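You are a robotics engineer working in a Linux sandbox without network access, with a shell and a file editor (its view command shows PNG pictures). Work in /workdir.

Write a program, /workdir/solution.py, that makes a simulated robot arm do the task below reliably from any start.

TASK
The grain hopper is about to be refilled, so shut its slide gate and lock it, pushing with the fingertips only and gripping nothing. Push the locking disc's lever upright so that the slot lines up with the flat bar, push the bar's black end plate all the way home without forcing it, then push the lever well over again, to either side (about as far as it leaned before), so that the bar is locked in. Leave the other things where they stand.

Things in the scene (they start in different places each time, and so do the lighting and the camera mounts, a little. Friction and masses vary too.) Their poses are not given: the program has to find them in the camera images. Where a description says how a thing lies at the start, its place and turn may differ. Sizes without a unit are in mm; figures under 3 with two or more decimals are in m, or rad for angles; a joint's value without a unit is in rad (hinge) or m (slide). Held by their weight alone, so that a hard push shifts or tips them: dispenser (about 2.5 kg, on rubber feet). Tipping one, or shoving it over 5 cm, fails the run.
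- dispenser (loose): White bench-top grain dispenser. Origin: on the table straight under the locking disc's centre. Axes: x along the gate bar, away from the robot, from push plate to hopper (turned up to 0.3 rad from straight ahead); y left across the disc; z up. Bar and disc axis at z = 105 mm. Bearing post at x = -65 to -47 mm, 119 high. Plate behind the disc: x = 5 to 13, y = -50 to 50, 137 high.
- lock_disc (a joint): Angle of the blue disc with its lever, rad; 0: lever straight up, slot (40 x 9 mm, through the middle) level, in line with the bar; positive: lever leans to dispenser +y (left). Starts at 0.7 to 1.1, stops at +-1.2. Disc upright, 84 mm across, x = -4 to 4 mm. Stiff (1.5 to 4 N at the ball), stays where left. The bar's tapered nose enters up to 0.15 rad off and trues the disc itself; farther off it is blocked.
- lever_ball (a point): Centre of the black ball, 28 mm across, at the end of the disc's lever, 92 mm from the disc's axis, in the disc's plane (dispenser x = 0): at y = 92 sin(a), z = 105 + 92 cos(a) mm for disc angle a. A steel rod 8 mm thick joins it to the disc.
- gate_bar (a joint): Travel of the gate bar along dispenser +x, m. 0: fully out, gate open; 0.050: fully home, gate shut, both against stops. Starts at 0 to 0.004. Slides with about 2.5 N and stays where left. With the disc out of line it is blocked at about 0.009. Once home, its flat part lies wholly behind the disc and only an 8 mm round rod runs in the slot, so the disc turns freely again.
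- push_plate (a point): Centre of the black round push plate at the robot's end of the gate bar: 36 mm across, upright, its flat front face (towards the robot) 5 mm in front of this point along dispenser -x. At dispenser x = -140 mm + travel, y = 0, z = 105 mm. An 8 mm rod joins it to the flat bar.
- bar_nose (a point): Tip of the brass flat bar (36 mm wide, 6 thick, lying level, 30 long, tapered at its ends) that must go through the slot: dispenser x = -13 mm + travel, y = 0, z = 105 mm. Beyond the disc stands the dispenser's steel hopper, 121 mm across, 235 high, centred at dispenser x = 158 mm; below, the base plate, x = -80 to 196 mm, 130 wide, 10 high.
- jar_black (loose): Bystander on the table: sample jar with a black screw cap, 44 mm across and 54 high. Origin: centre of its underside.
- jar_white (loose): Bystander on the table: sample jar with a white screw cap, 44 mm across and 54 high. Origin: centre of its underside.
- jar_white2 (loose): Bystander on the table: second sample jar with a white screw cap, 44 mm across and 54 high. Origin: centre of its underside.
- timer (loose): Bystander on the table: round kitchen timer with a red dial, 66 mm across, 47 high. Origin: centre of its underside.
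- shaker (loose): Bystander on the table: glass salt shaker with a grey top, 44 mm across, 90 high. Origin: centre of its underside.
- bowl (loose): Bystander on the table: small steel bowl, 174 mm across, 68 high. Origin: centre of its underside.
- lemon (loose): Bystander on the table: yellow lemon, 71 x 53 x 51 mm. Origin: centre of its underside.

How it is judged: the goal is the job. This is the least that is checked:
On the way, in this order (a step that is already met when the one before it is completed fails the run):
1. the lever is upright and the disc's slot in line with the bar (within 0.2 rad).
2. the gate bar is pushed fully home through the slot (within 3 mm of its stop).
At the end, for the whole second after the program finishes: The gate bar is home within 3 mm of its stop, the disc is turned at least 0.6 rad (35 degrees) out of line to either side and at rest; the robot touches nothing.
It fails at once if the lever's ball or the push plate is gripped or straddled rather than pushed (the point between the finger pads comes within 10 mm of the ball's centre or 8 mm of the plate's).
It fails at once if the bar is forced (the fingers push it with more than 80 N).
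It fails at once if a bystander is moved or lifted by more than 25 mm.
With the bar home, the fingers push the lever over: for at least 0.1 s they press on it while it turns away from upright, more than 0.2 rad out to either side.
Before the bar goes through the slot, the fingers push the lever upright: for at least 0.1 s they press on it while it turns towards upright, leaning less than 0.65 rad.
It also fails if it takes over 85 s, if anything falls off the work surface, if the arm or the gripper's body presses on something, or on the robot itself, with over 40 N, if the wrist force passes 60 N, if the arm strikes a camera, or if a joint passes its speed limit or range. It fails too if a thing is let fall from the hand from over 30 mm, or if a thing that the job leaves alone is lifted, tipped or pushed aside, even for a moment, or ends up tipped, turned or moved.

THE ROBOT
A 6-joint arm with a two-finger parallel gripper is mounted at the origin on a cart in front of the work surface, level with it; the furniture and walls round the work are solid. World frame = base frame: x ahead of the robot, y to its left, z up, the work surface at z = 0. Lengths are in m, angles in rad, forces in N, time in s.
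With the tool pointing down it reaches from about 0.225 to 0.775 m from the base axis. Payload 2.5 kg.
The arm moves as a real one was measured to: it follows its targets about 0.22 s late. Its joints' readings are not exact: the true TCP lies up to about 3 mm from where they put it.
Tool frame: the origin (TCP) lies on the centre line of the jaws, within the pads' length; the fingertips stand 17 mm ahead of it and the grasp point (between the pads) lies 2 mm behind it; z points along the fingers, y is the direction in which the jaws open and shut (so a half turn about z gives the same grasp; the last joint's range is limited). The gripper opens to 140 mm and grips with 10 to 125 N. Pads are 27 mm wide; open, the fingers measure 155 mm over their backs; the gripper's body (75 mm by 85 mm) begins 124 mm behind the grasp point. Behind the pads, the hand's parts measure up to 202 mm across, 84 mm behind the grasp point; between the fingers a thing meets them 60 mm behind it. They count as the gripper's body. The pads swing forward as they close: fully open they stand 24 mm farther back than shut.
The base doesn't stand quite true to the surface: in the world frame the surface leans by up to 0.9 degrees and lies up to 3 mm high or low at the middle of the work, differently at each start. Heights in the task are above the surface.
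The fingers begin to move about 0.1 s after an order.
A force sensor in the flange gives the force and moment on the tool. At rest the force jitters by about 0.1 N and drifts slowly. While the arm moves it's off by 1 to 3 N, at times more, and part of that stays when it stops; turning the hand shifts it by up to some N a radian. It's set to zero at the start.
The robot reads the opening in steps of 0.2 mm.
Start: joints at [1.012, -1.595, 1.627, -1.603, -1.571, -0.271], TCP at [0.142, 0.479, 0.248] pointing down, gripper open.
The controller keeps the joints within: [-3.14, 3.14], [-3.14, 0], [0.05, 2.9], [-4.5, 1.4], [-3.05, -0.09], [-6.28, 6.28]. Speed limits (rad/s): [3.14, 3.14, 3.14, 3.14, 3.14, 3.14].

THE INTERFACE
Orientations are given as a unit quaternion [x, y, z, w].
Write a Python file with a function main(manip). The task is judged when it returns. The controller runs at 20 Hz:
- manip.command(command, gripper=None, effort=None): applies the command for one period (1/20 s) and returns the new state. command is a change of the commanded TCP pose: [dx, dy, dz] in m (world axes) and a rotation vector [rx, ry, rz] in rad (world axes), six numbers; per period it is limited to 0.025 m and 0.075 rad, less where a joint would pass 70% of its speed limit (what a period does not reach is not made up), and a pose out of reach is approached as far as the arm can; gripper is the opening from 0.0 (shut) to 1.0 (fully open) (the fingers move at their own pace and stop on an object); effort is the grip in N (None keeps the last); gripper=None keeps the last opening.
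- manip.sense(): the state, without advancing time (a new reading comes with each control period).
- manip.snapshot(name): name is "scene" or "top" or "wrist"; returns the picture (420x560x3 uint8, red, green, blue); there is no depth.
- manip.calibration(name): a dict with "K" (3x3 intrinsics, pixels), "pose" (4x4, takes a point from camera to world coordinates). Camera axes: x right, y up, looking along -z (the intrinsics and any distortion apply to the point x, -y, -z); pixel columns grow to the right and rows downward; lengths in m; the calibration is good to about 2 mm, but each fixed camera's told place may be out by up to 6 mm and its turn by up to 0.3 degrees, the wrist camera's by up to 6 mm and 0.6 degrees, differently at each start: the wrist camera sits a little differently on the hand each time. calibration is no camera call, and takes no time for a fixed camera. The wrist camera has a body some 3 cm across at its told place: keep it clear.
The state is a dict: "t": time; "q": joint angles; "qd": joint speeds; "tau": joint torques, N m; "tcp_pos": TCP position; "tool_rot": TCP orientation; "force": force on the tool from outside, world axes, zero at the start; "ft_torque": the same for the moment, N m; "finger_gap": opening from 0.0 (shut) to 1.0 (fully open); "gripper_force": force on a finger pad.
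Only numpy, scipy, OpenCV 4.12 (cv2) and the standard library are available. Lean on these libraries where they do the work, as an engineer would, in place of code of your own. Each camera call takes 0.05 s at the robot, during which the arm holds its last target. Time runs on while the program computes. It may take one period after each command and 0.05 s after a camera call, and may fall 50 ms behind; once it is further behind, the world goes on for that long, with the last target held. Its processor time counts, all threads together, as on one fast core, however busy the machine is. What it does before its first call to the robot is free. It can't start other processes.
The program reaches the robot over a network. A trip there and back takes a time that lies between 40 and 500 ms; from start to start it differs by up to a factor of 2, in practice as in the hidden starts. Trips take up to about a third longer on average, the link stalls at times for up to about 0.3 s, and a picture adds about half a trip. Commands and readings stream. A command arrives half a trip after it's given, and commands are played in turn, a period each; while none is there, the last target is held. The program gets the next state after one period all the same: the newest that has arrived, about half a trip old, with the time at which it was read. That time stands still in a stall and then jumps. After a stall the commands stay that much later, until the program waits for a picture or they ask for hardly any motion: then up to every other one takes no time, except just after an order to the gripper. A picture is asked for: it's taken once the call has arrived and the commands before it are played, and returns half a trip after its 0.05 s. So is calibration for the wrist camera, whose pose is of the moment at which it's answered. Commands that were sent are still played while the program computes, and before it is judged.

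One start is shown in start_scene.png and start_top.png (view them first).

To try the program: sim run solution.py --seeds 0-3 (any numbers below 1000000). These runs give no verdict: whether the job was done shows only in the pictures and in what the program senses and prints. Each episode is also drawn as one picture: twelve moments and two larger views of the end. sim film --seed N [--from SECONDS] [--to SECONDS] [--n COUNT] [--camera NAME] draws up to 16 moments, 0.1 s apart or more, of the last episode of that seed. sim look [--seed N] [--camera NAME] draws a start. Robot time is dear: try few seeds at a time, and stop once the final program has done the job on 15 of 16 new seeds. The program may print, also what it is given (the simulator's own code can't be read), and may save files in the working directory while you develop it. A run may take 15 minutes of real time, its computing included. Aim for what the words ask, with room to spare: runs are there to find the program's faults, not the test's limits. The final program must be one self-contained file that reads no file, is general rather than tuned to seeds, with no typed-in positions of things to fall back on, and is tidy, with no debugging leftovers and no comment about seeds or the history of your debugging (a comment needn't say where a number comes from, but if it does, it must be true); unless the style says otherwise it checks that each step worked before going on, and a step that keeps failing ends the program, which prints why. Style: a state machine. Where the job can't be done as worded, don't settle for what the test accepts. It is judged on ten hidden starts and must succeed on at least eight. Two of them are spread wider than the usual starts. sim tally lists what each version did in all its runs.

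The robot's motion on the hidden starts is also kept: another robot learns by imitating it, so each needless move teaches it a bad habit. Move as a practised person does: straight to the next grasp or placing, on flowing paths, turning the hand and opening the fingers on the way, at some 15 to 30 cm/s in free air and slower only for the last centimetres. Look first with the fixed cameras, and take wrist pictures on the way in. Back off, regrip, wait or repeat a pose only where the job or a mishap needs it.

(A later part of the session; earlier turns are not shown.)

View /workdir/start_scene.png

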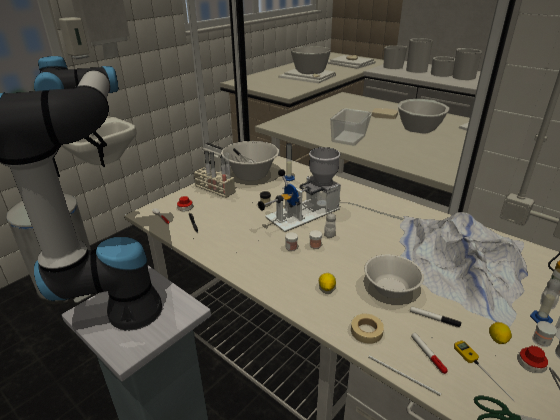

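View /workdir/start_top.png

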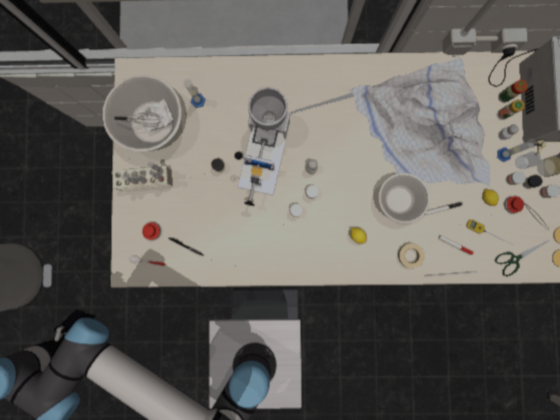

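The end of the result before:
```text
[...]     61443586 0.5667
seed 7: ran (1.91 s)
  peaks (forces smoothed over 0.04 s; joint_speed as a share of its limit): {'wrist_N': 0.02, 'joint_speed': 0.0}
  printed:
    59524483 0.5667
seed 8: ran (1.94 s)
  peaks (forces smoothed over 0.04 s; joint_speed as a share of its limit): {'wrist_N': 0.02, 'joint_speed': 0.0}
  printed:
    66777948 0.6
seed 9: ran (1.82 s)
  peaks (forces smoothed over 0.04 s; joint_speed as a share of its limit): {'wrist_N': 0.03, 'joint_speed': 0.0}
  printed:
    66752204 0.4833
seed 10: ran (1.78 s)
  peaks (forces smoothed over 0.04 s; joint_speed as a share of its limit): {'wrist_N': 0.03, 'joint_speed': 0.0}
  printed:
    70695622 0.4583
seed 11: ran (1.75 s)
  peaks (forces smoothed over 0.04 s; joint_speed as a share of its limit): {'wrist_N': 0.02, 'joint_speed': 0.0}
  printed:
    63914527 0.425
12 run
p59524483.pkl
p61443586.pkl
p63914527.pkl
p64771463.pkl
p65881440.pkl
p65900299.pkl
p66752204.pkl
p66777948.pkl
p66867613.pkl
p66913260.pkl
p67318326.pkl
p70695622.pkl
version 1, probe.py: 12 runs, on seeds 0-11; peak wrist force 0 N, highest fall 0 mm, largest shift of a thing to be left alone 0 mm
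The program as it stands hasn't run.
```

```bash
cd /workdir; cat > v.py <<'E'
import numpy as np,pickle,cv2,glob
hs=[66913260,65881440,67318326,66867613,65900299,64771463,61443586,59524483,66777948,66752204,70695622,63914527]
D=[pickle.load(open(f'data/p{h}.pkl','rb')) for h in hs]
if __name__=="__main__":
  for n,(r0,r1,c0,c1) in (('top',(60,260,150,400)),('scene',(110,310,160,410))):
    T=[cv2.resize(d[n][0][r0:r1,c0:c1,::-1],None,fx=2,fy=2,interpolation=cv2.INTER_CUBIC) for d in D]
    cv2.imwrite(n+'.png',np.vstack([np.hstack(T[i:i+4]) for i in (0,4,8)]))
  np.set_printoptions(precision=4,suppress=True)
  from scipy.spatial.transform import Rotation as R
  for d in D:
    s=d['s'];T=np.eye(4);T[:3,:3]=R.from_quat(s['tool_rot']).as_matrix();T[:3,3]=s['tcp_pos']
    X=np.linalg.inv(T)@d['wrist'][1]['pose'];print(X[:3,3],X[:3,2],X[:3,0],d['wrist'][1]['K'][:2].ravel(),d['top'][1]['pose'][:3,3],list(d['top'][1]))
E
python3 v.py
```

View /workdir/top.png

View /workdir/scene.png

```text
[ 0.0664  0.0075 -0.2075] [ 0.1967 -0.0008 -0.9805] [ 0.0006  1.     -0.0007] [310.2059   0.     278.7305   0.     310.2059 211.4313] [ 0.4516 -0.0884  1.4383] ['K', 'pose']
[ 0.0664  0.0075 -0.2075] [ 0.1967 -0.0008 -0.9805] [ 0.0005  1.     -0.0007] [310.2059   0.     278.7305   0.     310.2059 211.4313] [ 0.4687 -0.0859  1.4317] ['K', 'pose']
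[ 0.0664  0.0075 -0.2075] [ 0.1967 -0.0008 -0.9805] [ 0.0006  1.     -0.0007] [310.2059   0.     278.7305   0.     310.2059 211.4313] [ 0.4334 -0.1098  1.459 ] ['K', 'pose']
[ 0.0664  0.0075 -0.2075] [ 0.1967 -0.0008 -0.9805] [ 0.0006  1.     -0.0007] [310.2059   0.     278.7305   0.     310.2059 211.4313] [ 0.4308 -0.1013  1.4512] ['K', 'pose']
[ 0.0664  0.0075 -0.2075] [ 0.1967 -0.0008 -0.9805] [ 0.0006  1.     -0.0007] [310.2059   0.     278.7305   0.     310.2059 211.4313] [ 0.4657 -0.0851  1.4311] ['K', 'pose']
[ 0.0664  0.0075 -0.2075] [ 0.1967 -0.0008 -0.9805] [ 0.0006  1.     -0.0007] [310.2059   0.     278.7305   0.     310.2059 211.4313] [ 0.428  -0.1075  1.4567] ['K', 'pose']
[ 0.0664  0.0075 -0.2075] [ 0.1967 -0.0008 -0.9805] [ 0.0006  1.     -0.0007] [310.2059   0.     278.7305   0.     310.2059 211.4313] [ 0.451  -0.1112  1.4617] ['K', 'pose']
[ 0.0664  0.0075 -0.2075] [ 0.1967 -0.0008 -0.9805] [ 0.0006  1.     -0.0007] [310.2059   0.     278.7305   0.     310.2059 211.4313] [ 0.4422 -0.0956  1.4287] ['K', 'pose']
[ 0.0664  0.0075 -0.2075] [ 0.1967 -0.0008 -0.9805] [ 0.0006  1.     -0.0007] [310.2059   0.     278.7305   0.     310.2059 211.4313] [ 0.434  -0.0804  1.4497] ['K', 'pose']
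[ 0.0664  0.0075 -0.2074] [ 0.1967 -0.0008 -0.9805] [ 0.0006  1.     -0.0007] [310.2059   0.     278.7305   0.     310.2059 211.4313] [ 0.4398 -0.0857  1.455 ] ['K', 'pose']
[ 0.0664  0.0075 -0.2075] [ 0.1967 -0.0008 -0.9805] [ 0.0006  1.     -0.0007] [310.2059   0.     278.7305   0.     310.2059 211.4313] [ 0.4551 -0.1007  1.4637] ['K', 'pose']
[ 0.0664  0.0075 -0.2075] [ 0.1967 -0.0008 -0.9805] [ 0.0006  1.     -0.0007] [310.2059   0.     278.7305   0.     310.2059 211.4313] [ 0.4202 -0.0832  1.4257] ['K', 'pose']
```

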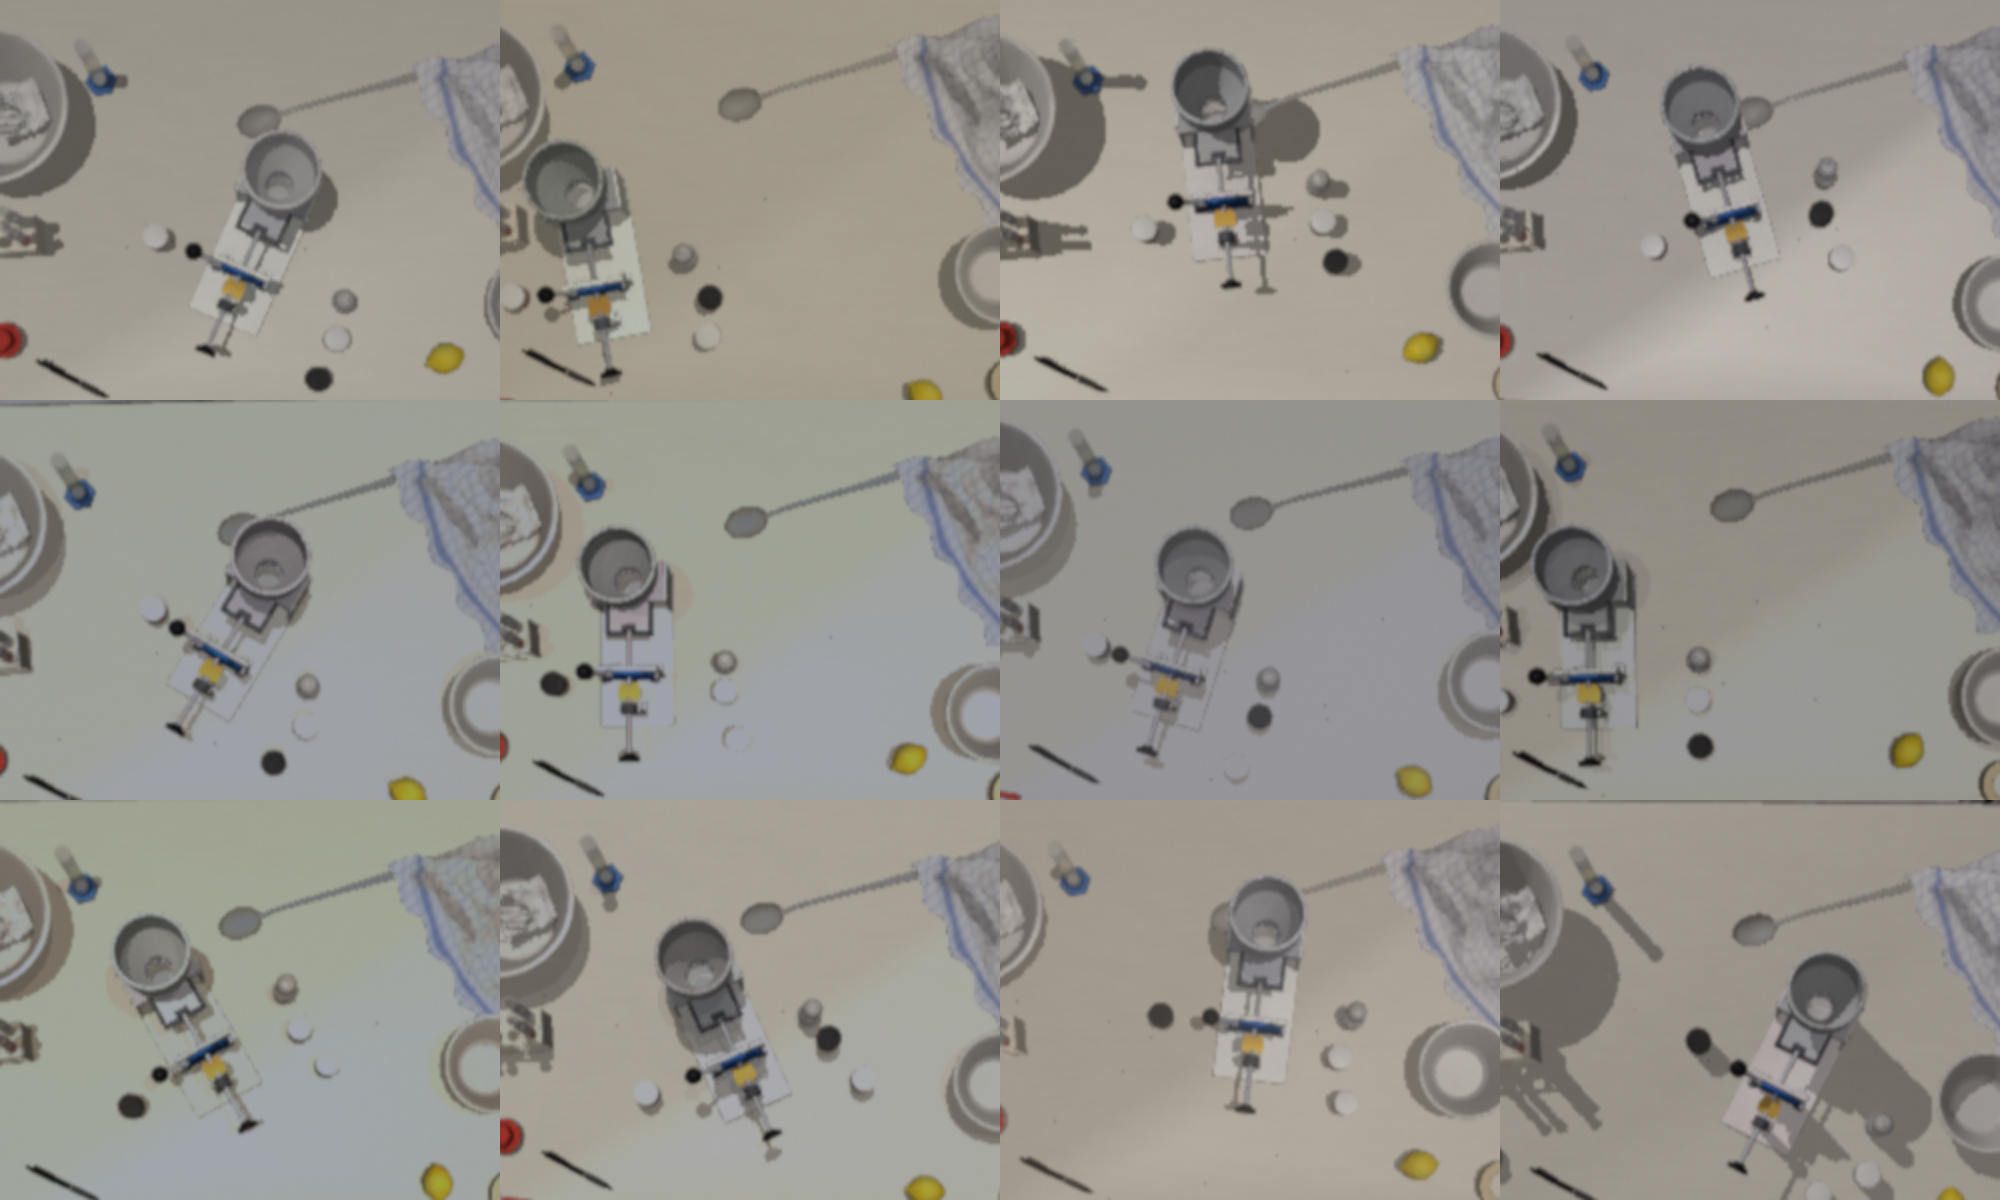

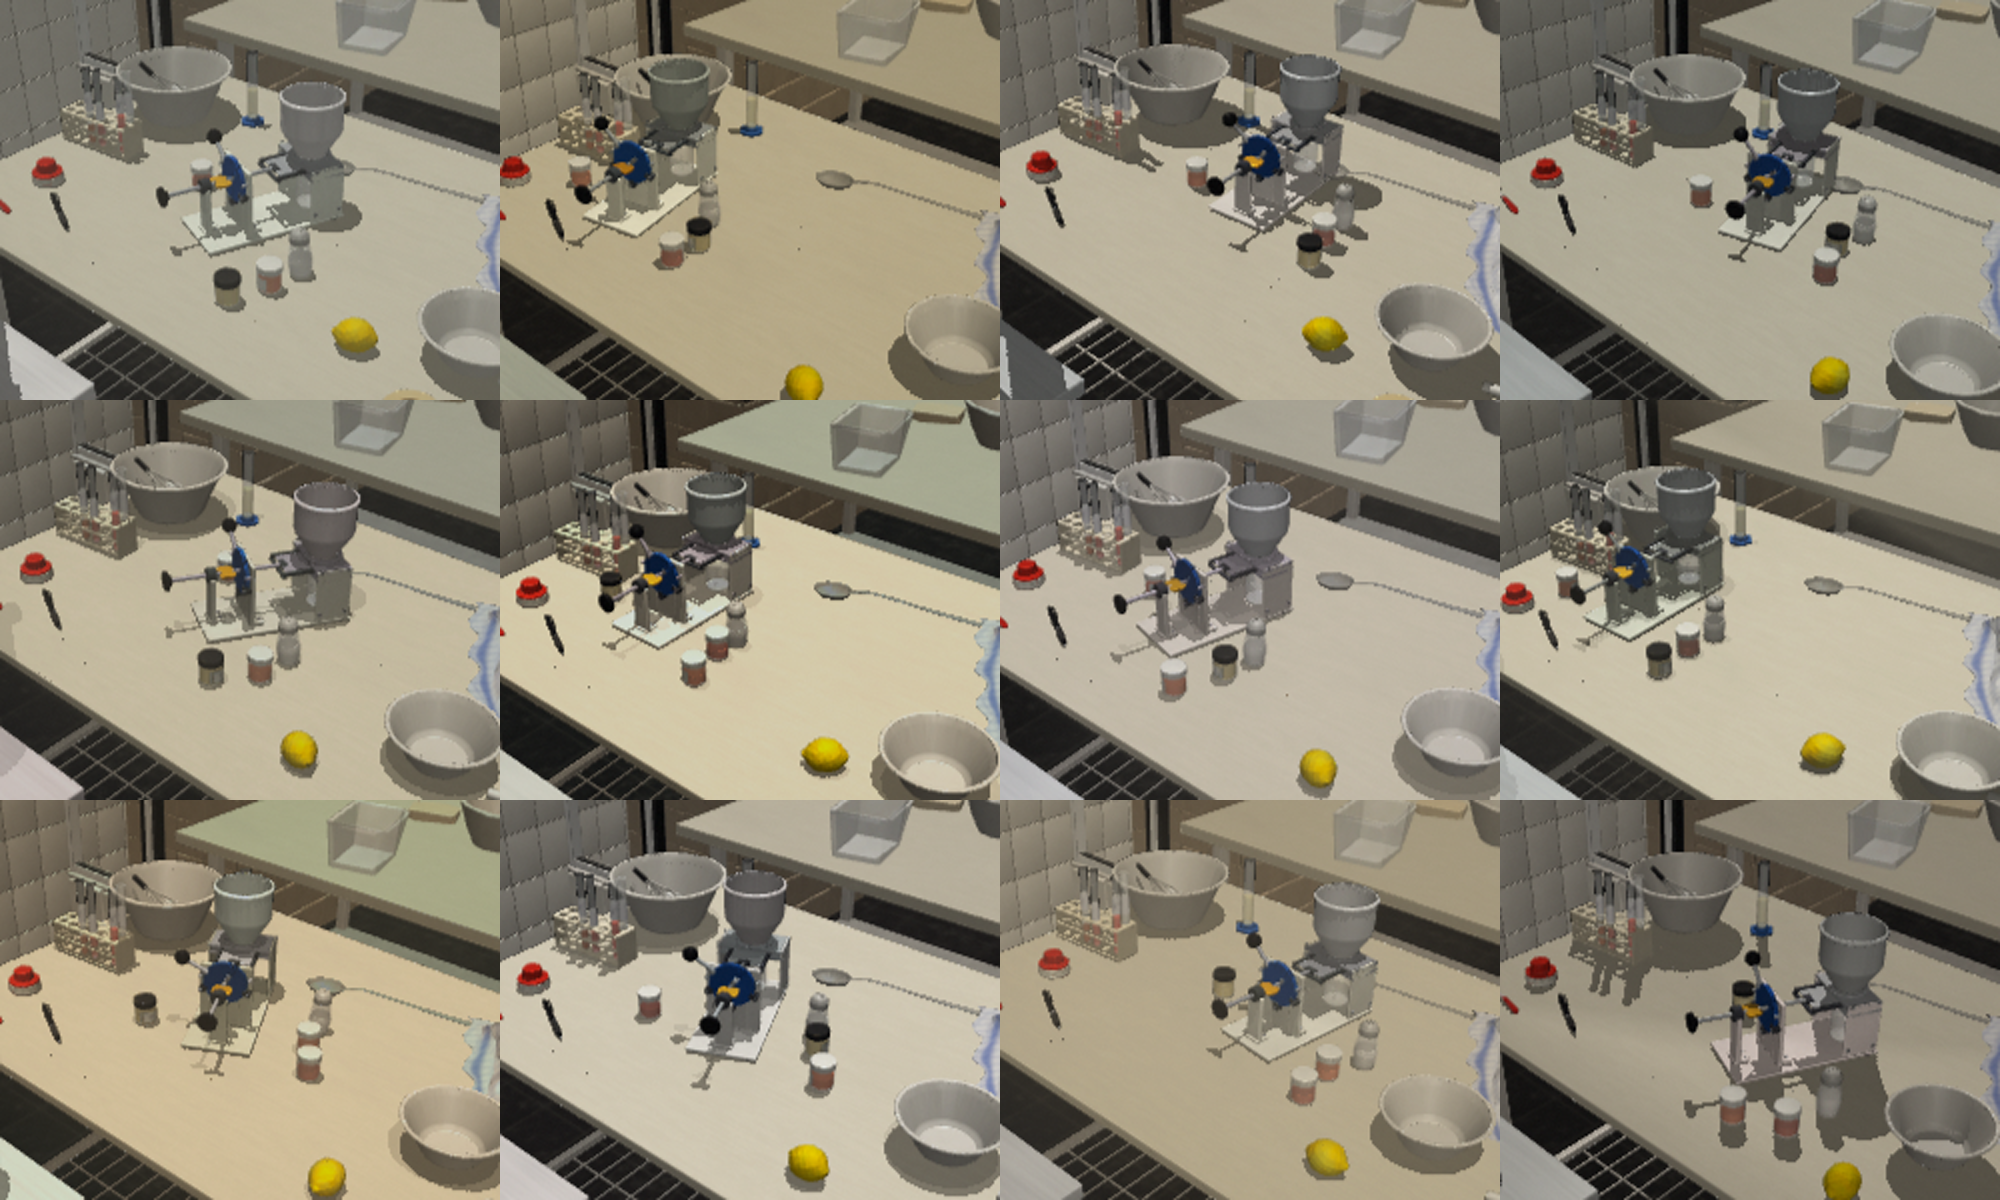

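```bash
cd /workdir; cat > c.py <<'E'
from v import *
out=[]
for i in (0,1,5,6,9,11):
    im=D[i]['top'][0]; f=im.astype(np.float32)+8
    blue=(f[...,2]-f[...,0])/(f[...,2]+f[...,0]); brass=(f[...,0]-f[...,2])/(f[...,2]+f[...,0])
    m=cv2.blur(blue,(5,5))[120:240,150:400]; 
    sc=cv2.dilate(cv2.blur(blue,(3,3)),np.ones((15,15)))*np.clip(cv2.blur(brass,(5,5)),0,1)
    r,c=np.unravel_index(sc[120:240,150:400].argmax(),m.shape);r+=120;c+=150
    s=np.s_[r-30:r+45,c-40:c+30]
    g=lambda x:cv2.cvtColor(np.clip(x,0,255).astype(np.uint8),cv2.COLOR_GRAY2BGR)
    out.append(cv2.resize(np.vstack([im[s][...,::-1],g(blue[s]*400),g(brass[s]*400),g(im[s].max(2)*2.)]),None,fx=4,fy=4,interpolation=cv2.INTER_NEAREST))
    print(im[r,c],blue[s].max(),brass[s].max(),im[s].max(2).min(),np.median(im[s],axis=(0,1)))
cv2.imwrite('z.png',np.hstack(out))
E
python3 c.py
```

View /workdir/z.png

```text
[164 134  65] 0.4893617 0.41129032 19 [169. 164. 155.]
[149 111  52] 0.47457626 0.4537037 19 [160. 152. 137.]
[158 147  67] 0.509434 0.39166668 18 [159. 162. 152.]
[149 129  73] 0.27586207 0.32489452 49 [149. 148. 146.]
[168 146  68] 0.57281554 0.4047619 19 [166. 162. 155.]
[148 118  54] 0.51304346 0.4509804 17 [154. 148. 140.]
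```

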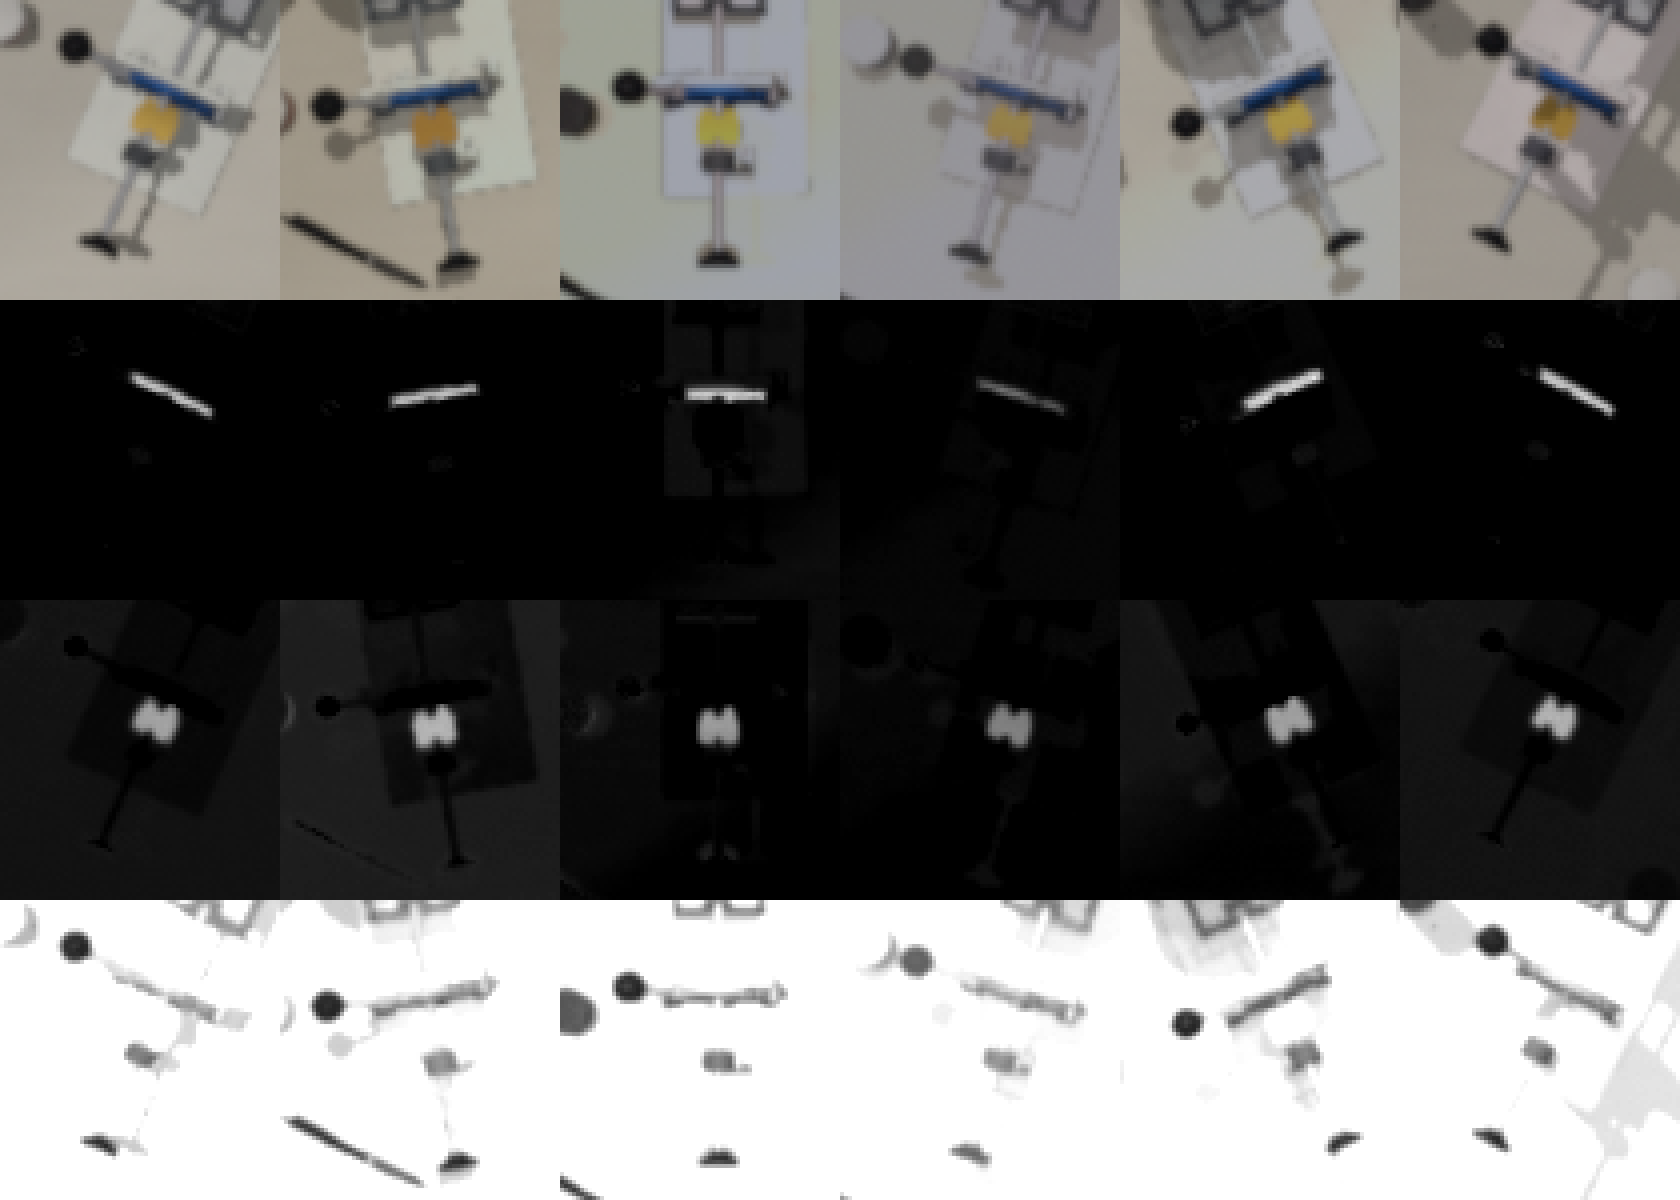

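```bash
cd /workdir; cat > ex.py <<'E'
import numpy as np, cv2, pickle
from scipy.spatial.transform import Rotation as R, Slerp
from scipy.ndimage import map_coordinates
from scipy.optimize import minimize
def proj(cal,P):
    T=cal['pose'];K=cal['K'];c=(P-T[:3,3])@T[:3,:3]
    return np.stack([K[0,2]+K[0,0]*c[...,0]/-c[...,2],K[1,2]+K[1,1]*c[...,1]/c[...,2]],-1)
def back(cal,uv,z):
    T=cal['pose'];K=cal['K'];d=T[:3,:3]@[(uv[0]-K[0,2])/K[0,0],-(uv[1]-K[1,2])/K[1,1],-1]
    return T[:3,3]+d*(z-T[2,3])/d[2]
def coarse(im,cal):
    f=im.astype(np.float32)+8
    blue=np.clip((f[...,2]-f[...,0])/(f[...,2]+f[...,0]),0,1); brass=np.clip((f[...,0]-f[...,2])/(f[...,2]+f[...,0])-.12,0,1)
    dark=np.clip(1-f.max(2)/140,0,1)
    sc=(cv2.dilate(cv2.blur(blue,(3,3)),np.ones((15,15)))*cv2.blur(brass,(9,9)))[100:260,150:400]
    r,c=np.unravel_index(sc.argmax(),sc.shape);b=back(cal,(c+150,r+100),.108)
    M=[cv2.GaussianBlur(m,(0,0),s) for m,s in ((blue,1),(brass,3),(dark,1.5),(dark,2.5))]
    def cost(p):
        Rz=R.from_euler('z',p[2]).as_matrix();o=np.array([p[0],p[1],0])
        L=[[[0,.042*np.sin(t),.105+.042*np.cos(t)] for t in np.linspace(-1,1,5)],[[-.028,0,.105]],[[-.139,0,.105]],[[0,.092*np.sin(p[3]),.105+.092*np.cos(p[3])]]]
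        return -sum(map_coordinates(m,proj(cal,np.array(l)@Rz.T+o).T[::-1],order=1).mean() for m,l in zip(M,L))
    p=min(([b[0]+.028*np.cos(y),b[1]+.028*np.sin(y),y,.9] for y in np.arange(-.8,.8,.04)),key=cost)
    return minimize(cost,p,method='Nelder-Mead',options=dict(initial_simplex=np.vstack([p,p+np.diag([.003,.003,.03,.1])]),xatol=1e-3)).x
def main(m):
    s=m.command(np.zeros(6),gripper=0.0,effort=40)
    d=[('top',m.snapshot('top'),m.calibration('top'),s),('scene',m.snapshot('scene'),m.calibration('scene'),s)]
    p=coarse(*d[0][1:3]);print(p)
    Rz=R.from_euler('z',p[2]);o=np.array([p[0],p[1],0])
    cur=[np.array(s['tcp_pos']),R.from_quat(s['tool_rot'])];log=[]
    def go(l,tilt,T):
        P=Rz.apply(l)+o;Q=Rz*R.from_euler('x',np.pi-tilt)
        p0=cur[0].copy();sl=Slerp([0,1],R.concatenate([cur[1],Q]))
        n=int(T*20)
        for i in range(1,n+11):
            u=min(i/n,1);u=u*u*(3-2*u);pp=p0+(P-p0)*u;q=sl(u)
            s=m.command(np.r_[pp-cur[0],(q*cur[1].inv()).as_rotvec()]);cur[:]=pp,q;log.append((pp,s))
        for n in ('wrist','scene'): d.append((n,m.snapshot(n),m.calibration(n),s))
    go([-.03,.14,.24],.5,2.6)
    go([0,.14,.19],.5,.7)
    go([0,.03,.24],0,1.2)
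    go([-.17,0,.19],0,1.2)
    pickle.dump((d,log,p),open(f'/workdir/data/e{int(d[0][1].sum())}.pkl','wb'))
E
python3 -c "
from v import *
from ex import coarse
for d in D: print(coarse(*d['top']).round(3))"
sim run ex.py --seeds 1; ls data/e*
```

```text
[ 0.591 -0.054 -0.401  0.992]
[0.536 0.16  0.135 0.838]
[ 0.696 -0.041  0.099  0.868]
[ 0.663 -0.053  0.286  0.717]
[ 0.626 -0.044 -0.581  0.985]
[ 0.582  0.112 -0.012  0.739]
[ 0.573  0.044 -0.248  1.026]
[0.564 0.154 0.019 0.832]
[ 0.618 -0.02   0.498  1.027]
[ 0.605 -0.043  0.419  0.968]
[ 0.652 -0.112 -0.133  0.844]
[ 0.561 -0.121 -0.437  0.797]
seed 1: ran (11.33 s, 0.05 s of it while the program computed)
  peaks (forces smoothed over 0.04 s; joint_speed as a share of its limit): {'wrist_N': 0.83, 'joint_speed': 0.2}
  printed:
    [0.53586793 0.15980739 0.13566495 0.83531692]
seed 1 drawn, picture: /workdir/pics/film_13_1.png
1 run
data/e65883381.pkl
```

```bash
cd /workdir; python3 -c "
import pickle,cv2,numpy as np
d,log,p=pickle.load(open('data/e65883381.pkl','rb'))
W=[cv2.resize(x[1][...,::-1],None,fx=1.7,fy=1.7,interpolation=cv2.INTER_CUBIC) for x in d if x[0]=='wrist']
cv2.imwrite('z.png',np.vstack([np.hstack(W[:2]),np.hstack(W[2:])]))
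W=[cv2.resize(x[1][70:250,130:310,::-1],None,fx=4,fy=4,interpolation=cv2.INTER_CUBIC) for x in d[2:] if x[0]=='scene']
cv2.imwrite('z2.png',np.vstack([np.hstack(W[:2]),np.hstack(W[2:])]))
np.set_printoptions(precision=4,suppress=True,linewidth=150)
for c,s in log[::3]: print(round(s['t'],2),c,s['tcp_pos']-c,s['force'].round(1),round(s['finger_gap'],3))
"
```

View /workdir/z.png

View /workdir/z2.png

```text
0.48 [0.1423 0.4792 0.2482] [-0.0004  0.0002  0.    ] [-0.  -0.  -0.1] 0.424
0.63 [0.1477 0.4763 0.2481] [-0.0058  0.0031  0.0001] [-0.1  0.2 -0.1] 0.156
0.78 [0.159  0.4703 0.2478] [-0.0157  0.0084  0.0004] [-0.5  0.6 -0.3] 0.0
0.93 [0.1753 0.4616 0.2474] [-0.0265  0.0142  0.0006] [-1.2  0.9 -0.2] 0.0
1.08 [0.1959 0.4505 0.2469] [-0.0363  0.0196  0.0009] [-1.1  0.5  0.6] 0.0
1.23 [0.2199 0.4377 0.2463] [-0.0447  0.0241  0.001 ] [-1.5  0.7  0.2] 0.0
1.38 [0.2465 0.4234 0.2457] [-0.0514  0.0279  0.0012] [-0.7  0.8  1.1] 0.0
1.53 [0.275  0.4081 0.245 ] [-0.0565  0.0307  0.0012] [-2.3  1.   1. ] 0.0
1.68 [0.3046 0.3923 0.2443] [-0.0599  0.0327  0.0013] [-3.   0.2  0.8] 0.0
1.83 [0.3344 0.3763 0.2436] [-0.0617  0.0337  0.0014] [-3.4  0.4  2.3] 0.0
1.98 [0.3638 0.3606 0.2429] [-0.0618  0.0338  0.0014] [-4.1  0.2  1.8] 0.0
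2.13 [0.3917 0.3456 0.2423] [-0.0602  0.033   0.0014] [-5.6  1.9  1.1] 0.0
2.27 [0.4176 0.3318 0.2417] [-0.0586  0.0321  0.0014] [-4.1  1.1  2.4] 0.0
2.43 [0.4405 0.3195 0.2411] [-0.0521  0.0286  0.0013] [-6.2  0.5  1.6] 0.0
2.58 [0.4598 0.3092 0.2407] [-0.0455  0.025   0.0012] [-5.6  2.3  1.6] 0.0
2.73 [0.4745 0.3013 0.2403] [-0.0373  0.0204  0.001 ] [-6.9  1.6  2.1] 0.0
2.88 [0.4839 0.2962 0.2401] [-0.0274  0.015   0.0007] [-7.3  2.4  2. ] 0.0
3.03 [0.4872 0.2945 0.24  ] [-0.0158  0.0087  0.0004] [-6.   2.6  1.8] 0.0
3.17 [0.4872 0.2945 0.24  ] [-0.0065  0.0036  0.0002] [-6.6  2.3  2. ] 0.0
3.33 [0.4872 0.2945 0.24  ] [-0.0018  0.001  -0.    ] [-7.7  2.8  1.6] 0.0
3.48 [0.4872 0.2945 0.24  ] [-0.0005  0.0003 -0.    ] [-7.1  3.   2.1] 0.0
4.1 [0.4889 0.2947 0.2372] [-0.0017 -0.0002  0.0028] [-7.4  3.4  1.3] 0.0
4.24 [0.4959 0.2956 0.2254] [-0.0084 -0.0011  0.0143] [-7.4  3.4  1.8] 0.0
4.4 [0.5052 0.2969 0.2097] [-0.015  -0.002   0.0254] [-7.7  2.7  2.9] 0.0
4.55 [0.5134 0.298  0.1959] [-0.0167 -0.0022  0.0284] [-6.6  3.1  2.8] 0.0
4.7 [0.5169 0.2985 0.19  ] [-0.012  -0.0015  0.0203] [-7.   2.1  1.5] 0.0
4.85 [0.5169 0.2985 0.19  ] [-0.0049 -0.0007  0.0083] [-6.4  2.4  2.2] 0.0
5.0 [0.5169 0.2985 0.19  ] [-0.0015 -0.0002  0.0024] [-7.5  2.   2.1] 0.0
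5.15 [0.5169 0.2985 0.19  ] [-0.0004 -0.0001  0.0006] [-7.   2.8  2.7] 0.0
5.76 [0.5172 0.2964 0.191 ] [-0.0003  0.0021 -0.001 ] [-7.3  3.   2.5] 0.0
5.91 [0.5186 0.2863 0.1956] [-0.0017  0.0119 -0.0055] [-7.5  3.7  2.2] 0.0
6.06 [0.5208 0.2703 0.203 ] [-0.0034  0.0243 -0.0113] [-6.7  3.2  1.8] 0.0
6.21 [0.5234 0.2508 0.2119] [-0.0047  0.0339 -0.0158] [-7.4  3.5  1.8] 0.0
6.36 [0.5262 0.2305 0.2212] [-0.0054  0.0388 -0.0183] [-7.1  3.   1. ] 0.0
6.51 [0.5288 0.2119 0.2297] [-0.0054  0.0387 -0.0184] [-6.4  1.4  1.2] 0.0
6.66 [0.5307 0.1976 0.2363] [-0.0047  0.0336 -0.0162] [-7.4  0.5  0.7] 0.0
6.81 [0.5317 0.1901 0.2397] [-0.0033  0.0233 -0.0114] [-6.5  0.9 -0.1] 0.0
6.96 [0.5318 0.1895 0.24  ] [-0.0015  0.0103 -0.0052] [-7.2  0.1  0.7] 0.0
7.11 [0.5318 0.1895 0.24  ] [-0.0004  0.0031 -0.0017] [-7.1  0.2  0.3] 0.0
7.26 [0.5318 0.1895 0.24  ] [-0.0001  0.0008 -0.0004] [-7.  -0.3 -0.2] 0.0
7.87 [0.531  0.1893 0.2397] [0.0008 0.0003 0.0003] [-7.  -0.   0.3] 0.0
8.01 [0.5196 0.1856 0.2363] [0.0121 0.0039 0.0037] [-7.   0.1  0.2] 0.0
8.17 [0.498  0.1787 0.2297] [0.0305 0.0098 0.0092] [-5.5  0.1  0.3] 0.0
8.32 [0.47   0.1697 0.2212] [0.047  0.015  0.0143] [-6.1 -0.3  0.1] 0.0
8.47 [0.4394 0.1599 0.2119] [0.0572 0.0182 0.0177] [-6.  -0.   0.2] 0.0
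8.62 [0.41   0.1505 0.203 ] [0.06   0.0189 0.0188] [-6.2  0.6 -0.7] 0.0
8.77 [0.3859 0.1427 0.1956] [0.0549 0.0172 0.0175] [-5.7  0.1  0.1] 0.0
8.92 [0.3707 0.1379 0.191 ] [0.0424 0.0133 0.0137] [-7.8  0.2 -0.5] 0.0
9.07 [0.3674 0.1368 0.19  ] [0.0228 0.0071 0.0076] [-6.7 -0.5 -0.1] 0.0
9.22 [0.3674 0.1368 0.19  ] [0.0081 0.0025 0.0028] [-6.8 -0.1  0.4] 0.0
9.37 [0.3674 0.1368 0.19  ] [0.0024 0.0007 0.0009] [-6.5 -0.4  0.3] 0.0
9.51 [0.3674 0.1368 0.19  ] [0.0007 0.0002 0.0003] [-6.4 -0.4  0.1] 0.0
```

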